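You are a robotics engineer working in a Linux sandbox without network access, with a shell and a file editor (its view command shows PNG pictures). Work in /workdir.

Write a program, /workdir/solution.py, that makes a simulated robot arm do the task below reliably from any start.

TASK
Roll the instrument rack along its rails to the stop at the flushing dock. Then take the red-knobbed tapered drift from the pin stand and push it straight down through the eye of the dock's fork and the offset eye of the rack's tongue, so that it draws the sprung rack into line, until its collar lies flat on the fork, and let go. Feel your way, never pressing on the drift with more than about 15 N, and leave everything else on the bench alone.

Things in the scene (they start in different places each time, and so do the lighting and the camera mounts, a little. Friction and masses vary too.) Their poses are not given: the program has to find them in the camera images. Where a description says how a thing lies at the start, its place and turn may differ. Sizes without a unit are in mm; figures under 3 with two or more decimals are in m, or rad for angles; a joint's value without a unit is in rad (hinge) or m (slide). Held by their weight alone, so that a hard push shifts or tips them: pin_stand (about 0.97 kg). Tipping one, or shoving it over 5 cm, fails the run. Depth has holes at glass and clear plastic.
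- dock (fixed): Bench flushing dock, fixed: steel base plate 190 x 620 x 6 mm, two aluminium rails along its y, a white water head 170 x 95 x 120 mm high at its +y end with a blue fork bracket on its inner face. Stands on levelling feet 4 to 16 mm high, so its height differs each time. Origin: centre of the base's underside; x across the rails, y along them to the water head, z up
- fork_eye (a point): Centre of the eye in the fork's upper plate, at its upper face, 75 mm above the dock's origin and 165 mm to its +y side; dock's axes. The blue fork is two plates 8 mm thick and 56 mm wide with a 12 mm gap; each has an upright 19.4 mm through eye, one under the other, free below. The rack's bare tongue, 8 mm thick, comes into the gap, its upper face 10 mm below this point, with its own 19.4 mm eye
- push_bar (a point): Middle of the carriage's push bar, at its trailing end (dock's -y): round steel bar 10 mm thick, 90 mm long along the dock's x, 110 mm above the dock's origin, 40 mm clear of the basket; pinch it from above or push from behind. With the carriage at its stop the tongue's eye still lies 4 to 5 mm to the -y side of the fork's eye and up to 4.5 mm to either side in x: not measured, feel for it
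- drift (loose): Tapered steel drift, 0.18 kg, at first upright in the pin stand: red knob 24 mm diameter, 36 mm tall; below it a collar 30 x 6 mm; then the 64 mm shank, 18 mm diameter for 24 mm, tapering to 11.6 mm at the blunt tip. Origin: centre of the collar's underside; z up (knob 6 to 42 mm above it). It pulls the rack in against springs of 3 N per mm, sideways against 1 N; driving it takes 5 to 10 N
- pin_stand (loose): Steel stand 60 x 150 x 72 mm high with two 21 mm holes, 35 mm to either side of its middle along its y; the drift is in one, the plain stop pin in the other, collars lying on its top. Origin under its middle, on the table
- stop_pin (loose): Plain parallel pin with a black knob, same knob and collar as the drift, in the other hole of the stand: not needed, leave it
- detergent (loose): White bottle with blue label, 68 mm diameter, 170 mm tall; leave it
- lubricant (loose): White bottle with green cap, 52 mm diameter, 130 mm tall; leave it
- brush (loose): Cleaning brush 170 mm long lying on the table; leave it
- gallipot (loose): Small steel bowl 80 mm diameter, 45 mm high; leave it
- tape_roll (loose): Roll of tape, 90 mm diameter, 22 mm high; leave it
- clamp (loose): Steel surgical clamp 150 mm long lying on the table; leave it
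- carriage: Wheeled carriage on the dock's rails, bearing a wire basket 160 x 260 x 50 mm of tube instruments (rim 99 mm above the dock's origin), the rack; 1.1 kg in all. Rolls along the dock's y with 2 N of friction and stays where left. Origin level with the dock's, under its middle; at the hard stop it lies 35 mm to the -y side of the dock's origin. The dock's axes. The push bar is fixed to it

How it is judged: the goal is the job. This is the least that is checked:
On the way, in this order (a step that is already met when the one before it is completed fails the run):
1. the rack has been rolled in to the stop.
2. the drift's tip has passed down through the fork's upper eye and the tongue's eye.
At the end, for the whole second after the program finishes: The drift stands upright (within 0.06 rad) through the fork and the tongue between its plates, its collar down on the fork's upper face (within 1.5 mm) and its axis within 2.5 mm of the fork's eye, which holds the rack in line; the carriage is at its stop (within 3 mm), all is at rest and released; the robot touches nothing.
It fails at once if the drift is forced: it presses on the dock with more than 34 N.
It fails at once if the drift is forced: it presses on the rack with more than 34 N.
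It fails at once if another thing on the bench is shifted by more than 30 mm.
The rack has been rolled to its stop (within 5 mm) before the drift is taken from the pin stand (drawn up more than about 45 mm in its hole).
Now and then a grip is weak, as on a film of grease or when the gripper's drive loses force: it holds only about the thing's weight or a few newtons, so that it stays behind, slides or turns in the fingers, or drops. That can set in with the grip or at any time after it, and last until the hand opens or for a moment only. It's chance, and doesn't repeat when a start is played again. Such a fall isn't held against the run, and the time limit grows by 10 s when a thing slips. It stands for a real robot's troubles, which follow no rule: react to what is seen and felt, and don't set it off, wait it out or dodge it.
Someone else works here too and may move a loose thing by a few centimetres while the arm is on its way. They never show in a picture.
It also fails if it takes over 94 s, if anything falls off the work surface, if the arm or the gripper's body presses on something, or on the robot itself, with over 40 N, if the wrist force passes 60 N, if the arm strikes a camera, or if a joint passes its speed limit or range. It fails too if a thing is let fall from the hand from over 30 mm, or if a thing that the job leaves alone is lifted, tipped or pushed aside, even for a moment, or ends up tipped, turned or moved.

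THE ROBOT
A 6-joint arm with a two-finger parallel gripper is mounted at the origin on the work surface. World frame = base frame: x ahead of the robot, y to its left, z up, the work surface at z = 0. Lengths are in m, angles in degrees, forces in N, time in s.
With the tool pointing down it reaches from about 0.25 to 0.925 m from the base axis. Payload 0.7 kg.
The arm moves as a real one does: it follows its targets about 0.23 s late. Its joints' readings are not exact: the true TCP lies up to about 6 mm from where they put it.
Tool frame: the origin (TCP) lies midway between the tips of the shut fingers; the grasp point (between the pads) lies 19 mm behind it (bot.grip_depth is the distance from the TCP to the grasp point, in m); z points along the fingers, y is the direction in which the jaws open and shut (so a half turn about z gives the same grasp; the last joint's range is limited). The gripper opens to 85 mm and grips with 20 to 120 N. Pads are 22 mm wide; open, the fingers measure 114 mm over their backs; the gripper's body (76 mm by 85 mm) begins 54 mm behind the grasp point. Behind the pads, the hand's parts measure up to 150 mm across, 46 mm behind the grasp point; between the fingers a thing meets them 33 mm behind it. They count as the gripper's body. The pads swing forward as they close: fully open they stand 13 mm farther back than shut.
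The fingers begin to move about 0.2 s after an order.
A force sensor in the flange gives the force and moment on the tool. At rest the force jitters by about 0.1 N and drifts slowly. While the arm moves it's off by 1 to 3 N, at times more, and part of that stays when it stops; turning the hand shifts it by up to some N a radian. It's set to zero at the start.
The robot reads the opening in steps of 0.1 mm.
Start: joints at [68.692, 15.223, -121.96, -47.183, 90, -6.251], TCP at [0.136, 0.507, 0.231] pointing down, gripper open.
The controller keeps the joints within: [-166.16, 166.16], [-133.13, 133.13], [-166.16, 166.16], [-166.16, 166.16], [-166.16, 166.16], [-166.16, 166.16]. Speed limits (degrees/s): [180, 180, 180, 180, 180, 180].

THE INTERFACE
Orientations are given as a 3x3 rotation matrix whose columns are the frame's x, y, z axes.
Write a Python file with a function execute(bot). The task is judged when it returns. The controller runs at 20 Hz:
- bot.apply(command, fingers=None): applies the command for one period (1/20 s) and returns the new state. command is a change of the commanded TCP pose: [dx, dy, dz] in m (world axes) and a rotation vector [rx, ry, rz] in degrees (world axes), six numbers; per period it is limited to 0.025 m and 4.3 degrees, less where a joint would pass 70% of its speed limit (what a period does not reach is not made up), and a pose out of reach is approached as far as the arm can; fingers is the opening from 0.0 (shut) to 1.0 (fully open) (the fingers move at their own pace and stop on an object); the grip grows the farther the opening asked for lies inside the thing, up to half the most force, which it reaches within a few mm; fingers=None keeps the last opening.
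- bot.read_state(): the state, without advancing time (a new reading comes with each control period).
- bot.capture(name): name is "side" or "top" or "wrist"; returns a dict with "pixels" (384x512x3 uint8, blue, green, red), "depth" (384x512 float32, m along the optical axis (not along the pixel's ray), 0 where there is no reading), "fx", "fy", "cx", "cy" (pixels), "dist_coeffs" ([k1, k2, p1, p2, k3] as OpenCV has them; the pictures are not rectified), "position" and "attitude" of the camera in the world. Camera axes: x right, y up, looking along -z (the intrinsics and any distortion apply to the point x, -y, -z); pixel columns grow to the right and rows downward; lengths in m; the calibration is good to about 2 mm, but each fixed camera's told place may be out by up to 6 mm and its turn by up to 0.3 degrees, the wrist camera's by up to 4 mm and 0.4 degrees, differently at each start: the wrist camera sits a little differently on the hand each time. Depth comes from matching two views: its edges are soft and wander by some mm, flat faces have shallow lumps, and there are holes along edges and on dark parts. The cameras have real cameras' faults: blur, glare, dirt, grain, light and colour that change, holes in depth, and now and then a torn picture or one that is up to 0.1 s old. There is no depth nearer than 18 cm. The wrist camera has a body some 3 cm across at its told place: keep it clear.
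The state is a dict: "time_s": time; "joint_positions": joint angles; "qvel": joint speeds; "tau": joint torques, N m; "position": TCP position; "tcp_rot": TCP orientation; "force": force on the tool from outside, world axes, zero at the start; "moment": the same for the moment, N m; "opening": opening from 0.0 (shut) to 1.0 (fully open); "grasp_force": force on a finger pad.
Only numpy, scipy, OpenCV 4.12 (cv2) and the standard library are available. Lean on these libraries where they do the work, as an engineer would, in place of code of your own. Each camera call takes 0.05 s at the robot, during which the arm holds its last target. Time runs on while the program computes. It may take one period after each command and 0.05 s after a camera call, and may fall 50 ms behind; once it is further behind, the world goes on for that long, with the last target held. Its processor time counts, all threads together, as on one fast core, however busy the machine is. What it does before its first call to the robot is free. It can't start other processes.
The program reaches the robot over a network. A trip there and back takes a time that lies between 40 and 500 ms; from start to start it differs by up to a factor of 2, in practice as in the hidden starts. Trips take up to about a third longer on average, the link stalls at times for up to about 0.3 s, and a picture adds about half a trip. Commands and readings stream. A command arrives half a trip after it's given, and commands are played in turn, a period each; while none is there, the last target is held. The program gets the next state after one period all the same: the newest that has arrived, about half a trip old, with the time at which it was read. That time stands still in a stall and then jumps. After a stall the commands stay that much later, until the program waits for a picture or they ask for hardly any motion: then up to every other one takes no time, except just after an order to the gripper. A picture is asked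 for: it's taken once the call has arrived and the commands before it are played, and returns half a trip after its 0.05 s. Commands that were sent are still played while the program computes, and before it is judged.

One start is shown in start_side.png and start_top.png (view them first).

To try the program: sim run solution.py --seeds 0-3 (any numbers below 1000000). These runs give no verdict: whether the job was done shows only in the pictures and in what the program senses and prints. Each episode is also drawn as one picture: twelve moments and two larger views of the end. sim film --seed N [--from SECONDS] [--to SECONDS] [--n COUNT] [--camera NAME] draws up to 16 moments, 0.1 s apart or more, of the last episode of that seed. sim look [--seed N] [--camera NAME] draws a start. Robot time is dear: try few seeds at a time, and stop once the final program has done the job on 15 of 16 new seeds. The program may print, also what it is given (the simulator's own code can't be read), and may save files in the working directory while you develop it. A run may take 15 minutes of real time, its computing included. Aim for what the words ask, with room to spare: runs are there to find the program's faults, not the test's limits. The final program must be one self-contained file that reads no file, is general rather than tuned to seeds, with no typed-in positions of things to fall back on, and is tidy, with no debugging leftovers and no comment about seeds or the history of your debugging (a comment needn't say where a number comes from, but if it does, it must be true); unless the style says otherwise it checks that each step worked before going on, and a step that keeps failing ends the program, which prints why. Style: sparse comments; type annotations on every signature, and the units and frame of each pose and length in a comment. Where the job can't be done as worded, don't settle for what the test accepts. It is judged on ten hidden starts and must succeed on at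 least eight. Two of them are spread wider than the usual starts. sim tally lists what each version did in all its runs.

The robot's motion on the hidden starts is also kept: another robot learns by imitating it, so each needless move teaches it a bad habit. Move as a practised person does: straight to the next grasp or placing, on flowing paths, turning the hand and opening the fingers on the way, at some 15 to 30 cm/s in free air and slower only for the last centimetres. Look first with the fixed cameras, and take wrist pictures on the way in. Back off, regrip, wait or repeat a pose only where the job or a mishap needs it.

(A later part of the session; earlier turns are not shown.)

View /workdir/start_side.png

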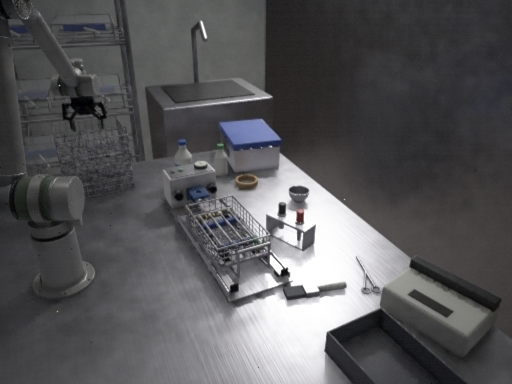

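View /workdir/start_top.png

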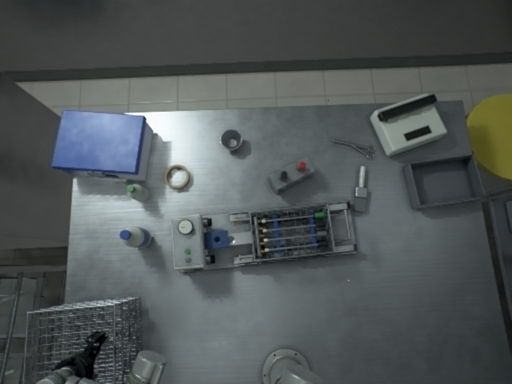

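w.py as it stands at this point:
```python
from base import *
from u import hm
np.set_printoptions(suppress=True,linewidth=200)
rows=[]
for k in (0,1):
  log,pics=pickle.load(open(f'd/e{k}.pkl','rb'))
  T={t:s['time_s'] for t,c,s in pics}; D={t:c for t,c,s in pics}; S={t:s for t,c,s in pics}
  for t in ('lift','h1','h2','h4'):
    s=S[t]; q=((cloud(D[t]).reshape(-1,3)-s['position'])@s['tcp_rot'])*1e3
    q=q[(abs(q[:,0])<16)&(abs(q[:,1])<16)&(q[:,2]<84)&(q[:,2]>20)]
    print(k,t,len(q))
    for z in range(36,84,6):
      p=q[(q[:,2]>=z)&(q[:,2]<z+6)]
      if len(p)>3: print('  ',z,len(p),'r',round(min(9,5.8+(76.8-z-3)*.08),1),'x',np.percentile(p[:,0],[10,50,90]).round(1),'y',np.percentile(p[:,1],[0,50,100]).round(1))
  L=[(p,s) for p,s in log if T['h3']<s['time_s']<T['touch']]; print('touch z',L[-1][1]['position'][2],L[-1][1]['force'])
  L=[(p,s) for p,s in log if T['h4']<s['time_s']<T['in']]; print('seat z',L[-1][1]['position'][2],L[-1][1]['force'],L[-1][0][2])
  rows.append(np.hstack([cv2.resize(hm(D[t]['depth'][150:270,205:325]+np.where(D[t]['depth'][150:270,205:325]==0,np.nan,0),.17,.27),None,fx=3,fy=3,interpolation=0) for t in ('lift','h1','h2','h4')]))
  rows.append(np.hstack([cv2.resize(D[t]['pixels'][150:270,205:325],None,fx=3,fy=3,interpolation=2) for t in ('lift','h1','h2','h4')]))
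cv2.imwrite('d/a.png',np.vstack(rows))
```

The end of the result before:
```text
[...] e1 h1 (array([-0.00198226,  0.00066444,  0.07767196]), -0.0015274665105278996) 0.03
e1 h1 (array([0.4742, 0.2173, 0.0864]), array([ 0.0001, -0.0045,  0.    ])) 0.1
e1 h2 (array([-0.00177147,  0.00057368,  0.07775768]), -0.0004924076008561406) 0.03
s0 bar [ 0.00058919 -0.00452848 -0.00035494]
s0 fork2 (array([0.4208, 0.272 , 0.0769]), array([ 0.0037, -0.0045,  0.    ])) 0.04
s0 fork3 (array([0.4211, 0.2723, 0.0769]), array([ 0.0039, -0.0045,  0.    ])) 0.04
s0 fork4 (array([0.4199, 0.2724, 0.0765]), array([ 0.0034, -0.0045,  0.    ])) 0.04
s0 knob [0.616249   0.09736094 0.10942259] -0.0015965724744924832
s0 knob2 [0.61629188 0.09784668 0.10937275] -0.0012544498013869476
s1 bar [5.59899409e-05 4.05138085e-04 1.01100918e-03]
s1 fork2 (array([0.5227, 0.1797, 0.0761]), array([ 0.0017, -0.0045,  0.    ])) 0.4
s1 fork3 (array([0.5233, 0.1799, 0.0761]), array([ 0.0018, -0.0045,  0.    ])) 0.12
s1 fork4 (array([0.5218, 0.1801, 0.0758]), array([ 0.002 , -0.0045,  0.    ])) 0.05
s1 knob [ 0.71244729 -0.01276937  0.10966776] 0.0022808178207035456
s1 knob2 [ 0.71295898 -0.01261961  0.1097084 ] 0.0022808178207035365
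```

```bash
cd /workdir; sim run dev.py --seeds 0-3; cat > w.py <<'E'
import pickle,sys,numpy as np
np.set_printoptions(suppress=True,linewidth=200)
log,pics=pickle.load(open(f'd/r{sys.argv[1]}.pkl','rb')); n=int(sys.argv[3])
print([(t,round(s['time_s'],1)) for t,c,s in pics])
for i,(p,s,w) in enumerate(log):
    if any(x in w for x in sys.argv[2].split(',')) and i%n==0: print(f"{w[:6]} {s['time_s']:.2f} pos {(s['position']*1e3).round(1)} lead {((p-s['position'])*1e3).round(1)} F {s['force'].round(1)} M {s['moment'][:2].round(2)} o {s['opening']*85:.1f} g {s['grasp_force']:.0f}")
E
python3 w.py 0 drive,execute 3
```

```text
seed 0: ran (29.73 s, 0.69 s of it while the program computed)
  peaks (forces smoothed over 0.04 s; joint_speed as a share of its limit): {'wrist_N': 13.36, 'joint_speed': 0.28}
  printed:
    dbg eyes [0.5219 0.1799 0.0759] [ 0.002  -0.0045  0.    ] [-0.0028  0.0024  0.0805] -0.015 0.0774
    dbg depth 0.0643968930802606
    dbg final [0.001  0.0006 0.0422]
    drive 15.4-26.9 maxFz 13.9 maxFxy 5.2 min grasp 58
    log 1 pics 7
seed 1: ran (28.15 s, 0.74 s of it while the program computed)
  peaks (forces smoothed over 0.04 s; joint_speed as a share of its limit): {'wrist_N': 13.2, 'joint_speed': 0.29}
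  printed:
    dbg eyes [0.42   0.2722 0.0766] [ 0.004  -0.0045  0.    ] [-0.002  -0.0014  0.077 ] -0.008 0.0773
    dbg depth 0.06414618762057445
    dbg final [0.001  0.0006 0.0424]
    drive 14.9-25.3 maxFz 14.4 maxFxy 3.7 min grasp 58
    log 0 pics 7
seed 2: ran (29.79 s, 0.98 s of it while the program computed)
  peaks (forces smoothed over 0.04 s; joint_speed as a share of its limit): {'wrist_N': 17.89, 'joint_speed': 0.3}
  printed:
    dbg eyes [0.4664 0.1825 0.0839] [-0.0021 -0.0045  0.    ] [-0.003   0.0019  0.0799] -0.016 0.0774
    dbg depth 0.06415356841514747
    dbg final [-0.      0.0004  0.0421]
    drive 15.8-27.1 maxFz 13.7 maxFxy 9.1 min grasp 58
    log 3 pics 7
seed 3: ran (28.42 s, 0.72 s of it while the program computed)
  peaks (forces smoothed over 0.04 s; joint_speed as a share of its limit): {'wrist_N': 13.05, 'joint_speed': 0.29}
  printed:
    dbg eyes [0.4745 0.2174 0.0865] [-0.0005 -0.0045  0.    ] [-0.0025  0.0012  0.0789] -0.005 0.0774
    dbg depth 0.06430333339303389
    dbg final [0.0005 0.0007 0.0423]
    drive 14.7-25.7 maxFz 14.1 maxFxy 6.3 min grasp 58
    log 2 pics 7
seed 0 drawn, picture: /workdir/pics/film_16_0.png
seed 1 drawn, picture: /workdir/pics/film_16_1.png
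seed 2 drawn, picture: /workdir/pics/film_16_2.png
seed 3 drawn, picture: /workdir/pics/film_16_3.png
4 run
[('wrist:__init__', 0.1), ('top:execute', 0.6), ('wrist:roll_rack', 4.1), ('wrist:grip_knob', 9.8), ('wrist:fetch_drift', 12.3), ('wrist:insert_drift', 14.1), ('wrist:execute', 26.7)]
drive 14.95 pos [422.8 264.7 170.1] lead [ 0.6  8.4 -6. ] F [ 1.2  1.5 -2.1] M [0.05 0.01] o 22.1 g 59
drive 15.10 pos [423.  270.8 166.6] lead [ 0.5  3.2 -5.2] F [ 1.2  0.7 -1.4] M [ 0.03 -0.  ] o 22.1 g 59
drive 15.25 pos [423.4 272.9 164.5] lead [ 0.1  1.3 -5.8] F [ 1.4  1.6 -2.2] M [0.   0.01] o 22.1 g 59
drive 15.41 pos [424.2 274.1 162.1] lead [-0.6  0.1 -6. ] F [ 1.6  1.4 -1.6] M [0.   0.01] o 22.1 g 59
drive 15.53 pos [425.  274.8 160.4] lead [-1.5 -0.8 -5.6] F [ 1.3  1.6 -1.8] M [-0. -0.] o 22.1 g 59
drive 15.71 pos [425.7 275.3 158.2] lead [-2.4 -1.5 -3.8] F [ 1.   1.6 -1.8] M [ 0.02 -0.02] o 22.1 g 59
drive 15.85 pos [424.5 274.7 156.2] lead [-1.4 -1.2 -2.3] F [ 1.2  1.8 -1.6] M [0.01 0.01] o 22.1 g 59
drive 16.00 pos [423.8 274.4 155.3] lead [-0.8 -1.1 -1.8] F [ 1.1  1.4 -1.7] M [ 0.02 -0.  ] o 22.1 g 59
drive 16.16 pos [423.3 274.1 154.6] lead [-0.4 -1.1 -1.6] F [ 1.2  1.6 -1.7] M [0.02 0.01] o 22.1 g 59
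drive 16.30 pos [423.  274.  154.1] lead [-0.  -1.2 -1.5] F [ 1.2  1.8 -1.5] M [ 0.01 -0.  ] o 22.1 g 59
drive 16.45 pos [422.7 273.9 153.7] lead [ 0.3 -1.3 -1.4] F [ 1.4  1.6 -1.5] M [ 0.01 -0.01] o 22.1 g 59
drive 16.60 pos [422.6 273.8 153.2] lead [ 0.5 -1.4 -1.4] F [ 1.2  1.7 -1.5] M [ 0.02 -0.01] o 22.1 g 59
drive 16.75 pos [422.6 273.8 152.8] lead [ 0.6 -1.5 -1.4] F [ 1.   1.8 -1.1] M [0.01 0.  ] o 22.1 g 59
drive 16.89 pos [422.5 273.8 152.4] lead [ 0.7 -1.7 -2.9] F [ 1.4  1.7 -1.4] M [0.02 0.01] o 22.1 g 59
drive 17.05 pos [422.7 273.6 151.8] lead [ 0.7 -1.7 -5.1] F [ 1.2  1.7 -1.1] M [0.03 0.01] o 22.1 g 59
drive 17.20 pos [423.1 272.9 149.9] lead [ 0.4 -1.1 -4.9] F [ 1.3  2.1 -1.6] M [ 0.03 -0.01] o 22.1 g 59
drive 17.35 pos [423.3 272.4 147.5] lead [ 0.2 -0.6 -3.1] F [ 1.6  1.7 -2.2] M [-0.    0.01] o 22.1 g 59
drive 17.50 pos [423.5 272.1 145.8] lead [ 0.  -0.4 -1.9] F [ 1.6  1.7 -1.8] M [0.   0.01] o 22.1 g 59
drive 17.64 pos [423.6 272.1 145. ] lead [-0.1 -0.3 -1.6] F [ 1.4  1.8 -1.7] M [0.01 0.01] o 22.1 g 59
drive 17.80 pos [423.6 272.1 144.6] lead [-0.1 -0.2 -1.5] F [ 1.1  2.  -1.6] M [0.01 0.  ] o 22.1 g 59
drive 17.95 pos [423.6 272.1 144.1] lead [-0.2 -0.2 -1.5] F [ 1.3  2.1 -1.4] M [ 0.02 -0.01] o 22.1 g 59
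drive 18.10 pos [423.6 272.1 143.7] lead [-0.2 -0.1 -1.5] F [ 1.5  1.9 -1.5] M [0.02 0.01] o 22.1 g 59
drive 18.25 pos [423.6 272.1 143.2] lead [-0.3 -0.1 -1.5] F [ 1.6  1.5 -1.2] M [0.02 0.01] o 22.1 g 59
drive 18.41 pos [423.6 272.1 142.8] lead [-0.3 -0.1 -1.4] F [ 1.4  1.4 -1.2] M [ 0.02 -0.  ] o 22.1 g 59
drive 18.56 pos [423.6 272.1 142.4] lead [-0.3 -0.  -3. ] F [ 1.1  1.4 -1.6] M [ 0.01 -0.  ] o 22.1 g 59
drive 18.71 pos [423.7 272.1 141.9] lead [-0.5  0.1 -5.2] F [ 1.3  1.3 -1.4] M [ 0.02 -0.01] o 22.1 g 59
drive 18.85 pos [423.7 272.1 140.3] lead [-0.6  0.2 -5.3] F [ 1.8  1.7 -1.2] M [0.03 0.01] o 22.1 g 59
drive 19.01 pos [423.5 272.  137.7] lead [-0.6  0.3 -3.4] F [ 1.4  1.2 -1.4] M [ 0.01 -0.01] o 22.1 g 59
drive 19.15 pos [423.5 272.  136. ] lead [-0.6  0.4 -2.1] F [ 1.4  1.2 -1.8] M [0.01 0.01] o 22.1 g 59
drive 19.30 pos [423.5 272.  135.1] lead [-0.6  0.4 -1.6] F [ 1.5  1.4 -1.6] M [0.01 0.  ] o 22.1 g 59
drive 19.45 pos [423.5 272.  134.6] lead [-0.6  0.4 -1.5] F [ 1.7  1.1 -1.5] M [ 0.   -0.01] o 22.1 g 59
drive 19.61 pos [423.5 272.  134.1] lead [-0.6  0.5 -1.5] F [ 1.5  1.3 -1.5] M [ 0.01 -0.02] o 22.1 g 59
drive 19.75 pos [423.5 272.  133.7] lead [-0.7  0.5 -1.5] F [ 1.3  1.2 -1.6] M [ 0.02 -0.  ] o 22.1 g 59
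drive 19.89 pos [423.4 272.1 133.3] lead [-0.6  0.4 -1.5] F [ 1.5  1.3 -1.7] M [-0.04 -0.04] o 22.1 g 59
drive 20.06 pos [423.3 272.6 133. ] lead [-0.5 -0.  -1.6] F [ 1.7  0.5 -0.8] M [-0.23 -0.18] o 22.1 g 59
drive 20.21 pos [423.2 272.7 132.6] lead [-0.5 -0.2 -1.6] F [ 2.3  0.2 -0.6] M [-0.3  -0.27] o 22.1 g 59
drive 20.36 pos [423.1 272.8 132.2] lead [-0.4 -0.2 -3.9] F [ 2.2  0.3 -0.7] M [-0.32 -0.31] o 22.1 g 59
drive 20.50 pos [423.1 272.8 131.4] lead [-0.5 -0.2 -5.9] F [ 2.7  0.1 -0.4] M [-0.35 -0.3 ] o 22.1 g 59
drive 20.66 pos [422.9 272.8 129.2] lead [-0.4 -0.1 -6.3] F [ 2.7 -0.7 -0. ] M [-0.38 -0.31] o 22.1 g 59
drive 20.80 pos [422.8 272.8 126.7] lead [-0.4 -0.  -6.5] F [ 2.6 -0.7  0.1] M [-0.43 -0.31] o 22.1 g 59
drive 20.96 pos [422.7 272.9 123.8] lead [-0.4 -0.  -6.4] F [ 2.7 -0.3 -0.1] M [-0.48 -0.33] o 22.1 g 59
drive 21.10 pos [422.6 273.  121.4] lead [-0.5 -0.1 -6.6] F [ 2.9 -0.9  0.5] M [-0.54 -0.32] o 22.1 g 59
drive 21.25 pos [422.7 273.2 118.9] lead [-0.6 -0.2 -6.8] F [ 3.1 -0.8  1.3] M [-0.55 -0.36] o 22.1 g 59
drive 21.41 pos [422.7 273.3 116.2] lead [-0.6 -0.4 -6.9] F [ 3.1 -0.7  3.1] M [-0.53 -0.41] o 22.1 g 60
drive 21.54 pos [422.8 273.5 114. ] lead [-0.6 -0.6 -7.3] F [ 3.1 -0.1  4.7] M [-0.48 -0.4 ] o 22.1 g 60
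drive 21.71 pos [422.8 273.5 111. ] lead [-0.6 -0.8 -7. ] F [2.8 0.3 6. ] M [-0.34 -0.43] o 22.1 g 60
drive 21.85 pos [422.9 273.6 108.5] lead [-0.6 -0.9 -7. ] F [2.9 0.3 7. ] M [-0.35 -0.36] o 22.1 g 60
drive 22.00 pos [422.9 273.6 106. ] lead [-0.6 -0.9 -6.5] F [ 2.4 -0.2  7.2] M [-0.41 -0.29] o 22.1 g 60
drive 22.14 pos [423.  273.6 103.7] lead [-0.6 -1.  -6. ] F [ 2.5 -0.1  7.8] M [-0.45 -0.24] o 22.1 g 60
drive 22.30 pos [423.  273.6 101.4] lead [-0.5 -1.1 -5.5] F [ 2.9 -0.1  7.7] M [-0.44 -0.32] o 22.1 g 60
drive 22.46 pos [423.  273.6  99.4] lead [-0.5 -1.2 -5.2] F [ 2.7 -0.5  7.7] M [-0.45 -0.31] o 22.1 g 60
drive 22.60 pos [423.  273.6  97.6] lead [-0.5 -1.2 -5.1] F [2.4 0.2 8.2] M [-0.48 -0.3 ] o 22.1 g 60
drive 22.75 pos [423.  273.6  95.9] lead [-0.4 -1.3 -4.8] F [ 2.9 -0.2  7.9] M [-0.48 -0.31] o 22.1 g 60
drive 22.91 pos [423.  273.6  94.2] lead [-0.4 -1.4 -3.8] F [ 3.  -0.2  8.1] M [-0.51 -0.32] o 22.1 g 60
drive 23.05 pos [423.  273.6  92.8] lead [-0.3 -1.4 -2.6] F [ 2.6 -0.1  7.9] M [-0.52 -0.31] o 22.1 g 60
drive 23.20 pos [423.  273.6  91.9] lead [-0.3 -1.5 -1.9] F [ 2.9 -0.3  8.1] M [-0.52 -0.31] o 22.1 g 60
drive 23.35 pos [423.  273.6  91.5] lead [-0.2 -1.6 -1.6] F [ 2.8 -0.6  8.1] M [-0.52 -0.33] o 22.1 g 60
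drive 23.50 pos [423.  273.6  91.3] lead [-0.1 -1.7 -1.6] F [ 2.6 -0.5  8.1] M [-0.55 -0.31] o 22.1 g 60
drive 23.66 pos [423.  273.6  91.1] lead [-0.1 -1.8 -1.5] F [ 2.9 -0.9  8. ] M [-0.54 -0.33] o 22.1 g 60
drive 23.81 pos [423.  273.6  91. ] lead [-0.  -1.9 -1.5] F [ 3.  -0.7  8.1] M [-0.53 -0.3 ] o 22.1 g 60
drive 23.96 pos [423.  273.6  90.8] lead [ 0.  -1.9 -1.5] F [ 3.2 -0.7  7.7] M [-0.54 -0.32] o 22.1 g 60
drive 24.11 pos [423.  273.6  90.7] lead [ 0.1 -2.  -1.5] F [ 2.8 -0.7  7.9] M [-0.55 -0.3 ] o 22.1 g 60
drive 24.25 pos [423.  273.6  90.5] lead [ 0.1 -2.1 -1.5] F [ 2.9 -0.6  8. ] M [-0.53 -0.33] o 22.1 g 60
drive 24.40 pos [423.  273.6  90.4] lead [ 0.2 -2.2 -1.5] F [ 3.  -0.6  7.7] M [-0.52 -0.32] o 22.1 g 60
drive 24.54 pos [423.  273.6  90.2] lead [ 0.3 -2.3 -1.5] F [ 3.  -0.7  7.6] M [-0.52 -0.34] o 22.1 g 60
drive 24.71 pos [423.  273.6  90.1] lead [ 0.3 -2.4 -1.5] F [ 2.9 -0.6  7.5] M [-0.54 -0.33] o 22.1 g 60
drive 24.86 pos [423.  273.6  89.9] lead [ 0.4 -2.4 -1.5] F [ 3.  -0.8  7.9] M [-0.52 -0.34] o 22.1 g 60
drive 25.00 pos [423.  273.6  89.8] lead [ 0.4 -2.5 -1.6] F [ 2.4 -1.   9. ] M [-0.59 -0.18] o 22.1 g 60
drive 25.14 pos [423.  273.6  89.8] lead [ 0.4 -2.6 -1.7] F [ 1.8 -1.3 10.4] M [-0.65 -0.03] o 22.1 g 60
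drive 25.31 pos [423.  273.6  89.8] lead [ 0.4 -2.7 -1.5] F [ 1.1 -1.7 12.1] M [-0.72  0.14] o 22.1 g 61
execut 25.45 pos [423.1 273.6  89.8] lead [ 0.4 -2.7 -1.5] F [ 0.7 -1.8 12.9] M [-0.76  0.21] o 22.1 g 61
execut 25.61 pos [422.9 273.7  89.6] lead [ 0.6 -2.8 -1.2] F [1.9 2.2 0.2] M [ 0.04 -0.02] o 24.6 g 0
execut 25.75 pos [422.  273.4  88.5] lead [ 1.5 -2.5 -0.2] F [1.9 2.  0.4] M [0.01 0.  ] o 45.3 g 0
execut 25.90 pos [421.8 273.1  88.2] lead [ 1.7 -2.2  0.1] F [1.7 2.3 0.4] M [ 0.02 -0.01] o 52.6 g 0
execut 26.06 pos [422.3 272.   88.1] lead [ 1.1 -1.1 12.2] F [2.3 1.5 0.2] M [ 0.01 -0.01] o 52.6 g 0
execut 26.21 pos [420.9 270.5  87.5] lead [ 2.5  0.4 42.3] F [ 2.2  2.3 -0.9] M [ 0.01 -0.01] o 52.6 g 0
execut 26.35 pos [419.6 269.5  99.4] lead [ 3.9  1.4 57.2] F [ 1.6  1.2 -1.1] M [ 0.   -0.01] o 52.6 g 0
execut 26.50 pos [420.7 270.  125.2] lead [ 2.8  0.9 46.3] F [ 1.7  1.8 -1.1] M [-0.   -0.02] o 52.6 g 0
```

```bash
cd /workdir; python3 w.py 3 drive 4;  python3 w.py 3 roll,grip,fetch,insert 3
```

View /workdir/pics/film_16_2.png

```text
[('wrist:__init__', 0.6), ('top:execute', 0.9), ('wrist:roll_rack', 4.7), ('wrist:grip_knob', 10.8), ('wrist:fetch_drift', 13.3), ('wrist:insert_drift', 14.9), ('wrist:execute', 28.5)]
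drive 15.91 pos [461.9 180.9 173.9] lead [ 1.8  3.8 -4.2] F [ 0.2  0.6 -1.8] M [0.03 0.01] o 22.1 g 59
drive 16.11 pos [462.7 183.9 171.2] lead [ 1.2  1.3 -5.1] F [-0.5 -0.1 -1.5] M [-0.01  0.  ] o 22.1 g 59
drive 16.31 pos [464.1 185.1 168.4] lead [-0.1 -0.  -5.4] F [ 0.2  0.  -1.5] M [-0.02  0.01] o 22.1 g 59
drive 16.51 pos [465.7 185.8 165.9] lead [-1.9 -0.9 -4.1] F [ 0.3 -0.2 -1.8] M [-0.    0.02] o 22.1 g 59
drive 16.71 pos [464.9 185.6 163.5] lead [-1.5 -1.1 -2.3] F [ 0.1 -0.1 -2. ] M [-0.01  0.02] o 22.1 g 59
drive 16.79 pos [464.5 185.5 162.9] lead [-1.2 -1.2 -2.1] F [ 0.2 -0.4 -2.1] M [0.   0.01] o 22.1 g 59
drive 17.11 pos [463.5 185.2 161.6] lead [-0.2 -1.1 -1.3] F [ 0.1 -0.1 -2.1] M [-0.    0.01] o 22.1 g 59
drive 17.31 pos [463.2 185.1 161.3] lead [ 0.  -1.2 -1.3] F [ 0.2  0.  -2.1] M [0.   0.01] o 22.1 g 59
drive 17.51 pos [463.1 185.  160.7] lead [ 0.2 -1.4 -1.4] F [ 0.3 -0.1 -2.3] M [-0.    0.01] o 22.1 g 59
drive 17.71 pos [463.  185.  160.1] lead [ 0.4 -1.6 -1.3] F [ 0.4 -0.4 -2.1] M [-0.01  0.02] o 22.1 g 59
drive 17.91 pos [463.1 184.8 159.5] lead [ 0.4 -1.7 -4.3] F [-0.   0.1 -1.7] M [0.01 0.02] o 22.1 g 59
drive 18.10 pos [463.4 183.9 157.2] lead [ 0.1 -0.9 -4.7] F [ 0.2  0.4 -1.7] M [ 0. -0.] o 22.1 g 59
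drive 18.30 pos [463.5 183.4 154.1] lead [-0.  -0.4 -2.5] F [ 0.1  0.5 -1.4] M [-0.01  0.01] o 22.1 g 59
drive 18.51 pos [463.6 183.2 152.5] lead [-0.1 -0.2 -1.5] F [ 0.1  0.5 -1.9] M [-0.03  0.  ] o 22.1 g 59
drive 18.71 pos [463.7 183.2 151.9] lead [-0.2 -0.2 -1.4] F [ 0.1  0.4 -1.6] M [-0.02  0.  ] o 22.1 g 59
drive 18.91 pos [463.7 183.2 151.3] lead [-0.2 -0.1 -1.3] F [ 0.1  0.3 -1.8] M [-0.01 -0.02] o 22.1 g 59
drive 18.97 pos [463.7 183.2 151.1] lead [-0.2 -0.1 -1.6] F [ 0.1  0.7 -1.7] M [-0.    0.01] o 22.1 g 59
drive 19.31 pos [463.6 183.2 150.4] lead [-0.2 -0.1 -1.3] F [ 0.   0.5 -1.7] M [-0.   -0.01] o 22.1 g 59
drive 19.51 pos [463.7 183.2 150.1] lead [-0.2 -0.1 -1.5] F [ 0.1  0.5 -1.8] M [-0.01  0.03] o 22.1 g 59
drive 19.70 pos [463.7 183.2 149.6] lead [-0.2 -0.1 -4.7] F [-0.   0.3 -1.9] M [-0.02  0.01] o 22.1 g 59
drive 19.91 pos [463.7 183.2 148.3] lead [-0.2 -0.1 -5.9] F [ 0.   0.2 -2.1] M [-0.01  0.01] o 22.1 g 59
drive 20.11 pos [463.6 183.2 145.2] lead [-0.1  0.  -3.6] F [-0.2  0.1 -2.2] M [ 0.   -0.01] o 22.1 g 59
drive 20.31 pos [463.7 183.2 143. ] lead [-0.1  0.1 -2. ] F [ 0.  -0.  -1.8] M [-0.01  0.01] o 22.1 g 59
drive 20.51 pos [463.8 183.2 142.1] lead [-0.2  0.1 -1.7] F [-0.1 -0.1 -2. ] M [-0.02  0.04] o 22.1 g 59
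drive 20.71 pos [463.8 183.2 141.5] lead [-0.2  0.1 -1.7] F [ 0.1 -0.2 -1.8] M [-0.07  0.07] o 22.1 g 59
drive 20.91 pos [463.8 183.3 140.9] lead [-0.2  0.1 -1.6] F [-0.4 -0.6 -1.4] M [-0.13  0.11] o 22.1 g 59
drive 21.11 pos [463.8 183.3 140.3] lead [-0.2  0.1 -1.6] F [-0.4 -0.2 -1.4] M [-0.17  0.14] o 22.1 g 59
drive 21.30 pos [463.9 183.3 139.8] lead [-0.2  0.2 -3.1] F [-0.8 -0.3 -1.3] M [-0.21  0.18] o 22.1 g 59
drive 21.50 pos [463.9 183.3 139.2] lead [-0.1  0.4 -6.1] F [-0.6 -0.7 -0.9] M [-0.25  0.21] o 22.1 g 59
drive 21.71 pos [464.  183.3 136.7] lead [-0.1  0.6 -7.3] F [-0.9 -1.4 -0.1] M [-0.37  0.28] o 22.1 g 59
drive 21.91 pos [464.1 183.3 133.3] lead [-0.1  0.7 -7.4] F [-1.  -2.5 -0. ] M [-0.49  0.32] o 22.1 g 59
drive 22.11 pos [464.4 183.4 129.8] lead [-0.3  0.8 -7.5] F [-0.9 -2.6  0.6] M [-0.61  0.29] o 22.1 g 59
drive 22.31 pos [464.5 183.9 126.4] lead [-0.3  0.2 -7.7] F [-0.8 -3.8  2. ] M [-0.95  0.26] o 22.1 g 60
drive 22.51 pos [464.7 184.2 122.9] lead [-0.6 -0.2 -7.8] F [-0.9 -5.2  3.2] M [-1.16  0.18] o 22.1 g 60
drive 22.71 pos [464.9 184.3 119.5] lead [-0.9 -0.6 -8. ] F [-0.5 -5.6  4.6] M [-1.29  0.1 ] o 22.1 g 60
drive 22.91 pos [465.  184.3 116.1] lead [-1.  -0.9 -8.2] F [-0.5 -6.4  5.3] M [-1.45  0.09] o 22.1 g 60
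drive 23.11 pos [465.  184.3 112.6] lead [-1.  -1.3 -8.2] F [-0.6 -7.4  6.2] M [-1.6   0.08] o 22.1 g 60
drive 23.31 pos [465.  184.2 109.1] lead [-1.  -1.6 -7.7] F [ 0.1 -7.3  6. ] M [-1.68 -0.04] o 22.1 g 60
drive 23.51 pos [465.  184.2 105.9] lead [-1.  -2.  -7.2] F [ 0.1 -7.8  6.6] M [-1.68 -0.07] o 22.1 g 60
drive 23.71 pos [465.  184.1 102.9] lead [-1.  -2.4 -5.2] F [ 0.4 -7.7  6.4] M [-1.71 -0.12] o 22.1 g 60
drive 23.91 pos [465.  184.1 100.6] lead [-0.9 -2.8 -3.1] F [ 0.9 -7.9  7.1] M [-1.73 -0.2 ] o 22.1 g 60
drive 24.11 pos [464.9 184.1  99.6] lead [-0.8 -3.2 -2.3] F [ 1.5 -7.5  7.2] M [-1.72 -0.27] o 22.1 g 60
drive 24.31 pos [464.9 184.1  99.3] lead [-0.7 -3.7 -2.2] F [ 1.8 -7.8  6.7] M [-1.71 -0.32] o 22.1 g 60
drive 24.51 pos [464.9 184.1  99.1] lead [-0.7 -4.1 -2.2] F [ 1.8 -7.9  7.3] M [-1.72 -0.31] o 22.1 g 60
drive 24.71 pos [464.9 184.   99. ] lead [-0.6 -4.5 -2.3] F [ 1.5 -6.9  7. ] M [-1.44 -0.34] o 22.1 g 60
drive 24.91 pos [464.9 183.8  98.8] lead [-0.5 -4.6 -2.3] F [ 1.3 -4.5  7.1] M [-1.01 -0.22] o 22.1 g 60
drive 25.06 pos [465.  183.7  98.6] lead [-0.5 -4.7 -2.3] F [ 1.3 -3.7  6.8] M [-0.78 -0.19] o 22.1 g 60
drive 25.31 pos [465.  183.6  98.4] lead [-0.6 -4.7 -2.2] F [ 1.4 -2.8  6.3] M [-0.62 -0.17] o 22.1 g 60
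drive 25.51 pos [465.1 183.6  98.3] lead [-0.5 -4.8 -2.3] F [ 0.9 -2.4  6.6] M [-0.54 -0.18] o 22.1 g 60
drive 25.71 pos [465.1 183.5  98.1] lead [-0.5 -4.9 -2.3] F [ 1.1 -2.1  6.4] M [-0.46 -0.19] o 22.1 g 60
drive 25.90 pos [465.1 183.5  97.9] lead [-0.5 -4.9 -2.4] F [ 1.2 -2.   6.4] M [-0.43 -0.17] o 22.1 g 60
drive 26.11 pos [465.1 183.5  97.7] lead [-0.5 -5.  -2.4] F [ 1.1 -1.7  6.3] M [-0.36 -0.17] o 22.1 g 60
drive 26.30 pos [465.1 183.5  97.5] lead [-0.5 -5.  -2.4] F [ 1.  -1.5  6.6] M [-0.31 -0.14] o 22.1 g 60
drive 26.37 pos [465.1 183.5  97.4] lead [-0.5 -5.1 -2.5] F [ 0.9 -1.5  6. ] M [-0.3  -0.16] o 22.1 g 60
drive 26.71 pos [465.2 183.5  97.2] lead [-0.5 -5.1 -2.4] F [-0.1 -1.6  7.7] M [-0.29  0.06] o 22.1 g 60
drive 26.91 pos [465.2 183.5  97.2] lead [-0.5 -5.1 -2.6] F [-1.1 -1.9 10. ] M [-0.31  0.29] o 22.1 g 61
[('wrist:__init__', 0.6), ('top:execute', 0.9), ('wrist:roll_rack', 4.7), ('wrist:grip_knob', 10.8), ('wrist:fetch_drift', 13.3), ('wrist:insert_drift', 14.9), ('wrist:execute', 28.5)]
roll_r 1.28 pos [136.3 506.7 230.8] lead [ 0.5 -1.4  1.3] F [ 0.1 -0.2  0.2] M [-0.01 -0.01] o 85.0 g 0
roll_r 1.43 pos [136.3 506.7 230.8] lead [  5.4 -14.4  12.8] F [ 0.3 -0.1 -0.1] M [0.01 0.01] o 85.0 g 0
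roll_r 1.58 pos [137.3 503.5 234.9] lead [ 12.4 -33.   28. ] F [-0.5  0.8 -0.4] M [0.04 0.01] o 85.0 g 0
roll_r 1.73 pos [142.8 488.9 247.8] lead [ 17.  -46.4  24.4] F [-0.3  0.3 -0.8] M [0.01 0.01] o 85.0 g 0
roll_r 1.88 pos [151.2 468.4 263.6] lead [ 22.1 -63.8   5.4] F [-0.1  0.5  0.7] M [ 0.03 -0.  ] o 81.6 g 0
roll_r 2.03 pos [162.3 439.  270.7] lead [ 24.9 -73.7  -6.6] F [-0.1  0.8  0.3] M [0.02 0.01] o 61.2 g 0
roll_r 2.18 pos [175.  401.5 268.4] lead [ 26.  -75.5  -9.2] F [0.2 1.5 0.1] M [-0.    0.01] o 38.6 g 0
roll_r 2.32 pos [187.4 367.3 264.9] lead [ 27.5 -80.6 -10.7] F [ 0.2  0.2 -0. ] M [-0.    0.01] o 17.5 g 0
roll_r 2.48 pos [203.  323.8 259.8] lead [ 25.8 -76.5 -10.4] F [-0.2  0.1 -0. ] M [ 0.01 -0.  ] o 0.0 g 0
roll_r 2.62 pos [216.3 286.7 255.2] lead [ 26.4 -78.7 -10.7] F [ 0.1 -0.3  0.1] M [0.01 0.01] o 0.0 g 0
roll_r 2.78 pos [231.1 245.2 250. ] lead [ 25.5 -76.6 -10.4] F [-0.1  0.6 -1.1] M [ 0.01 -0.  ] o 0.0 g 0
roll_r 2.93 pos [245.1 206.  245.1] lead [ 25.4 -76.7 -10.4] F [-0.4  0.9 -0.4] M [-0. -0.] o 0.0 g 0
roll_r 3.08 pos [259.1 166.9 240.1] lead [ 25.3 -76.9 -10.4] F [ 0.3  0.3 -0.1] M [-0.01  0.02] o 0.0 g 0
roll_r 3.23 pos [273.  127.8 235.3] lead [ 25.3 -77.1 -10.5] F [ 0.2 -1.2 -0.4] M [0.01 0.01] o 0.0 g 0
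roll_r 3.38 pos [287.1  88.7 232.3] lead [ 25.  -77.4 -12.4] F [-0.1  0.1  0.4] M [-0.01  0.01] o 0.0 g 0
roll_r 3.52 pos [300.3  51.7 228. ] lead [ 25.8 -79.8 -13. ] F [0.6 0.4 0.6] M [0.01 0.02] o 0.0 g 0
roll_r 3.68 pos [311.9  10.8 220.7] lead [ 28.  -78.1 -10.6] F [-0.6 -0.9  0.4] M [-0.    0.03] o 0.0 g 0
roll_r 3.83 pos [325.3 -28.  215.6] lead [ 28.6 -78.7 -10.4] F [-0.5  0.5  0.7] M [0.01 0.  ] o 0.0 g 0
roll_r 3.98 pos [339.2 -67.  211. ] lead [ 28.6 -79.  -10.8] F [ 0.7  1.  -0.1] M [0.01 0.01] o 0.0 g 0
roll_r 4.13 pos [ 353.1 -106.1  206.4] lead [ 28.5 -79.3 -11.1] F [-0.5 -0.1 -0.1] M [0.01 0.01] o 0.0 g 0
roll_r 4.28 pos [ 366.3 -143.   202. ] lead [ 29.  -81.  -11.5] F [0.4 0.5 0.6] M [ 0.01 -0.01] o 0.0 g 0
roll_r 4.43 pos [ 381.  -184.4  197.1] lead [ 25.  -69.8 -10.3] F [-0.3  0.3 -0.1] M [ 0.01 -0.  ] o 0.0 g 0
roll_r 4.58 pos [ 394.  -219.7  193.5] lead [ 18.8 -53.9  -9.2] F [0.3 0.6 0.5] M [-0.04 -0.02] o 0.0 g 0
roll_r 4.73 pos [ 404.4 -250.3  189.5] lead [ 11.7 -32.5 -17. ] F [ 1.  -0.3  0.8] M [-0.05 -0.  ] o 0.0 g 0
roll_r 5.03 pos [ 412.  -271.1  185.7] lead [  4.  -11.6 -36.1] F [-0.4  0.8 -0.5] M [0.02 0.02] o 0.0 g 0
roll_r 5.18 pos [ 413.8 -276.3  181. ] lead [  1.7  -5.3 -55.4] F [0.  0.  0.2] M [0.01 0.02] o 0.0 g 0
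roll_r 5.33 pos [ 417.9 -282.9  168.2] lead [ -2.6   2.1 -58.4] F [ 0.3 -0.2  0.5] M [-0.01 -0.02] o 0.0 g 0
roll_r 5.48 pos [ 418.6 -284.   146.8] lead [ -2.8   8.2 -39. ] F [-0.3  0.5  0.2] M [0.01 0.01] o 0.0 g 0
roll_r 5.63 pos [ 417.9 -283.4  125.5] lead [ -0.9  17.7 -18.1] F [-0.1  0.1 -0. ] M [-0.  0.] o 0.0 g 0
roll_r 5.78 pos [ 416.3 -282.   113.5] lead [ 2.  26.7 -6.2] F [ 0.1 -0.   0.6] M [ 0. -0.] o 0.0 g 0
roll_r 5.93 pos [ 415.8 -275.4  109.8] lead [ 3.7 30.6 -2.5] F [-0.4 -0.9 -0.2] M [-0.    0.01] o 0.0 g 0
roll_r 6.08 pos [ 417.4 -265.   108.6] lead [ 3.1 28.6 -1.3] F [-1.1 -2.6  1.6] M [-0.35  0.19] o 0.0 g 1
roll_r 6.23 pos [ 418.6 -253.7  106.9] lead [ 2.6 23.   0.4] F [ 0.1 -3.   2. ] M [-0.44  0.06] o 0.0 g 1
roll_r 6.38 pos [ 419.5 -243.1  106.1] lead [ 2.1 16.2  1.3] F [ 0.  -2.6  0.2] M [-0.42 -0.02] o 0.0 g 1
roll_r 6.53 pos [ 420.2 -235.   106.5] lead [ 1.7 10.7  0.8] F [ 0.9 -2.7 -1.5] M [-0.4  -0.01] o -0.0 g 1
roll_r 6.68 pos [ 420.9 -229.8  107.1] lead [1.2 7.2 0.2] F [-0.4 -2.3 -2. ] M [-0.37  0.08] o 0.0 g 1
roll_r 6.83 pos [ 421.5 -226.3  107.5] lead [ 0.8  4.9 -0.2] F [-0.2 -2.3 -1.3] M [-0.37  0.11] o 0.0 g 1
roll_r 6.97 pos [ 421.9 -224.   107.7] lead [ 0.6  3.8 -0.4] F [-0.8 -2.3 -1.4] M [-0.38  0.12] o 0.0 g 1
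roll_r 7.13 pos [ 422.1 -222.3  107.8] lead [ 0.4  3.2 -0.4] F [-0.9 -2.3 -1.3] M [-0.37  0.16] o 0.0 g 1
roll_r 7.28 pos [ 422.3 -221.   107.8] lead [ 0.4  3.2 -0.5] F [-1.3 -2.5 -0.8] M [-0.37  0.19] o 0.0 g 1
roll_r 7.42 pos [ 422.5 -219.8  107.8] lead [ 0.4  3.2 -0.5] F [-1.3 -2.1 -1.4] M [-0.36  0.21] o 0.0 g 1
roll_r 7.58 pos [ 422.7 -218.5  107.8] lead [ 0.3  3.  -0.5] F [-1.2 -2.  -0.9] M [-0.33  0.24] o 0.0 g 1
roll_r 7.73 pos [ 422.8 -217.3  107.8] lead [ 0.3  3.  -0.5] F [-1.4 -2.3 -1.4] M [-0.35  0.26] o 0.0 g 1
roll_r 7.88 pos [ 423.  -216.1  107.8] lead [ 0.3  3.  -0.5] F [-1.7 -2.5 -1.2] M [-0.33  0.29] o 0.0 g 1
roll_r 8.03 pos [ 423.1 -214.9  107.8] lead [ 0.3  3.  -0.5] F [-1.5 -2.2 -0.8] M [-0.34  0.3 ] o 0.0 g 1
roll_r 8.18 pos [ 423.3 -213.7  107.8] lead [ 0.3  3.  -0.5] F [-1.5 -2.5 -0.8] M [-0.35  0.29] o 0.0 g 1
roll_r 8.33 pos [ 423.4 -212.5  107.8] lead [ 0.3  3.  -0.5] F [-1.7 -2.3 -1. ] M [-0.34  0.31] o 0.0 g 1
roll_r 8.47 pos [ 423.5 -211.8  107.9] lead [ 0.3  3.5 -0.6] F [-2.5 -7.  -2.2] M [-1.21  0.55] o 0.0 g 3
roll_r 8.63 pos [ 423.5 -211.7  108. ] lead [-0.2 -1.4 -0.7] F [ -2.6 -11.2  -4.2] M [-1.94  0.52] o 0.0 g 5
roll_r 8.78 pos [ 423.5 -211.6  108.1] lead [-1.1 -9.3 10.9] F [ -2.5 -15.2  -6.1] M [-2.69  0.55] o 0.0 g 7
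roll_r 8.93 pos [ 423.5 -211.6  108.1] lead [-1.1 -9.6 36.2] F [ -2.3 -16.2  -6.8] M [-2.88  0.53] o 0.0 g 8
grip_k 9.07 pos [ 422.3 -211.7  109.9] lead [ 6.6  1.  54.3] F [ 0.  -3.8 -3.4] M [-0.73 -0.03] o -0.0 g 2
grip_k 9.23 pos [ 422.  -214.1  125. ] lead [22.9 25.6 49.2] F [ 0.4  0.3 -1. ] M [-0.    0.01] o 0.0 g 0
grip_k 9.38 pos [ 423.8 -214.   146.7] lead [45.2 57.8 27.7] F [-0.9 -0.7  0.1] M [-0.04  0.05] o 5.9 g 0
grip_k 9.53 pos [ 432.6 -202.5  163.6] lead [61.5 79.9  9.6] F [-0.4 -1.1  0.2] M [-0.03  0.03] o 28.1 g 0
grip_k 9.62 pos [ 441.4 -190.8  169.2] lead [ 77.8 101.8   2.9] F [-0.7 -0.9  0.2] M [-0.03  0.04] o 40.5 g 0
grip_k 9.83 pos [ 473.5 -148.9  176.4] lead [70.9 93.6 -5.4] F [ 0.4 -0.3 -0.2] M [-0.01  0.  ] o 52.6 g 0
grip_k 9.98 pos [ 498.  -116.2  176.2] lead [71.5 94.4 -6.4] F [-0.4 -0.2  0.4] M [0.   0.02] o 52.6 g 0
grip_k 10.13 pos [522.9 -82.8 175.3] lead [71.7 94.7 -6.6] F [ 0.  -1.   0.1] M [0.01 0.02] o 52.6 g 0
grip_k 10.28 pos [548.  -49.4 174.3] lead [67.7 89.4 -6.5] F [-0.  -0.5  0. ] M [0.   0.03] o 52.6 g 0
grip_k 10.43 pos [571.7 -17.7 173.3] lead [58.1 76.6 -6.2] F [-0.3 -0.5 -0.2] M [0.01 0.02] o 52.6 g 0
grip_k 10.86 pos [626.4  56.9 170.5] lead [10.5 11.8 -5.6] F [-0.1  0.4  0.6] M [ 0.05 -0.02] o 52.6 g 0
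grip_k 11.00 pos [632.6  64.3 168.9] lead [  4.5   6.8 -19.4] F [ 0.1 -0.4  0.2] M [0.01 0.01] o 52.6 g 0
grip_k 11.15 pos [635.5  68.7 162.1] lead [ -0.9   0.9 -31.4] F [-0.5  0.5 -0.1] M [0.01 0.04] o 52.6 g 0
grip_k 11.31 pos [638.6  70.1 148.1] lead [ -4.4  -0.8 -35.4] F [ 0.  -0.4  0.9] M [ 0.02 -0.03] o 52.6 g 0
grip_k 11.46 pos [636.   69.9 129. ] lead [ -2.3  -0.9 -34.3] F [0.1 0.3 0.5] M [-0.   -0.01] o 52.6 g 0
grip_k 11.60 pos [635.   69.9 112.3] lead [ -1.6  -1.  -32.2] F [-0.   0.1  0.3] M [ 0.01 -0.  ] o 52.6 g 0
grip_k 11.75 pos [634.1  69.8  94.9] lead [ -0.8  -1.  -16.6] F [0.7 0.3 0.5] M [0.01 0.02] o 52.6 g 0
grip_k 11.91 pos [633.2  69.8  82.6] lead [ 0.1 -0.9 -4.2] F [0.3 0.1 0.1] M [-0.   -0.01] o 52.6 g 0
grip_k 12.06 pos [633.5  69.8  79.9] lead [-0.1 -0.9 -1.6] F [ 0.3 -0.2  0.1] M [0.02 0.01] o 52.6 g 0
grip_k 12.20 pos [633.6  69.8  79.5] lead [-0.2 -0.9 -0.2] F [0.2 0.  0.2] M [0.   0.01] o 35.7 g 0
fetch_ 12.36 pos [633.8  69.8  79.7] lead [-0.4 -0.9  1.6] F [-2.1 -0.1  6.7] M [-0.    0.59] o 22.2 g 58
fetch_ 12.49 pos [633.8  69.8  79.7] lead [-0.4 -0.9 13.6] F [-1.9 -0.5  6.8] M [-0.04  0.57] o 22.2 g 58
fetch_ 12.65 pos [632.   69.7  80.4] lead [ 1.3 -0.9 27. ] F [ 4.6 -0.5 -4.8] M [-0.04 -0.9 ] o 22.1 g 59
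fetch_ 12.81 pos [630.4  69.7  91. ] lead [ 3.  -0.8 44.4] F [ 3.  -0.  -4.2] M [-0.03 -0.72] o 22.1 g 59
fetch_ 12.96 pos [630.9  69.7 110.2] lead [ 2.4 -0.9 55.1] F [ 0.7 -0.  -2.6] M [-0.  0.] o 22.1 g 59
fetch_ 13.11 pos [631.5  69.7 136.9] lead [ 1.8 -0.9 56.1] F [ 0.7 -0.  -2.4] M [-0.01  0.01] o 22.1 g 59
insert 13.41 pos [632.3  69.7 190.6] lead [-0.7 -0.2 19.4] F [ 0.1 -0.2 -1.9] M [0.02 0.01] o 22.1 g 59
insert 13.56 pos [632.2  69.7 202. ] lead [-16.1   5.6  17.4] F [ 0.4  0.2 -2.5] M [ 0.   -0.01] o 22.1 g 59
insert 13.71 pos [629.1  69.8 213. ] lead [-43.3  16.8   7.4] F [ 0.9 -0.9 -2.1] M [-0.04 -0.11] o 22.1 g 59
insert 13.86 pos [610.4  76.1 219.6] lead [-63.7  25.2  -4.2] F [ 0.8 -0.8 -2.7] M [-0.02 -0.01] o 22.1 g 59
insert 14.00 pos [582.8  86.9 219.8] lead [-72.8  28.1  -9.1] F [ 0.2 -0.9 -1.8] M [-0.01 -0.02] o 22.1 g 59
insert 14.16 pos [544.9 101.6 216.1] lead [-61.6  23.4  -8.9] F [ 1.5 -0.3 -1.2] M [0.01 0.03] o 22.1 g 59
insert 14.30 pos [513.  113.7 212.4] lead [-45.5  17.2  -7.1] F [ 0.6  1.  -1.9] M [0.01 0.05] o 22.1 g 59
insert 14.46 pos [486.1 123.7 209. ] lead [-21.7   8.3  -4.2] F [-0.1  0.4 -2.5] M [0.01 0.08] o 22.1 g 59
insert 14.61 pos [471.6 129.2 207.1] lead [-7.2  2.8 -2.3] F [ 0.2  0.4 -2. ] M [0.02 0.07] o 22.1 g 59
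insert 14.75 pos [466.8 131.2 206. ] lead [-2.4  0.8 -1.2] F [ 0.6 -0.1 -2.2] M [0.02 0.04] o 22.1 g 59
insert 15.16 pos [464.7 132.3 205.3] lead [-0.4 10.  -6.7] F [ 0.   0.2 -2. ] M [-0.02  0.02] o 22.1 g 59
insert 15.31 pos [465.  135.4 205.9] lead [ -1.   22.2 -16.8] F [ 0.2 -0.4 -1.3] M [-0.06  0.02] o 22.1 g 59
insert 15.46 pos [464.9 145.9 199.8] lead [ -1.2  27.1 -20. ] F [-0.3 -0.3 -1.3] M [-0.02  0.01] o 22.1 g 59
insert 15.61 pos [464.2 159.8 189.5] lead [ -0.7  23.5 -16. ] F [ 0.2 -0.3 -1.6] M [-0.01  0.  ] o 22.1 g 59
```

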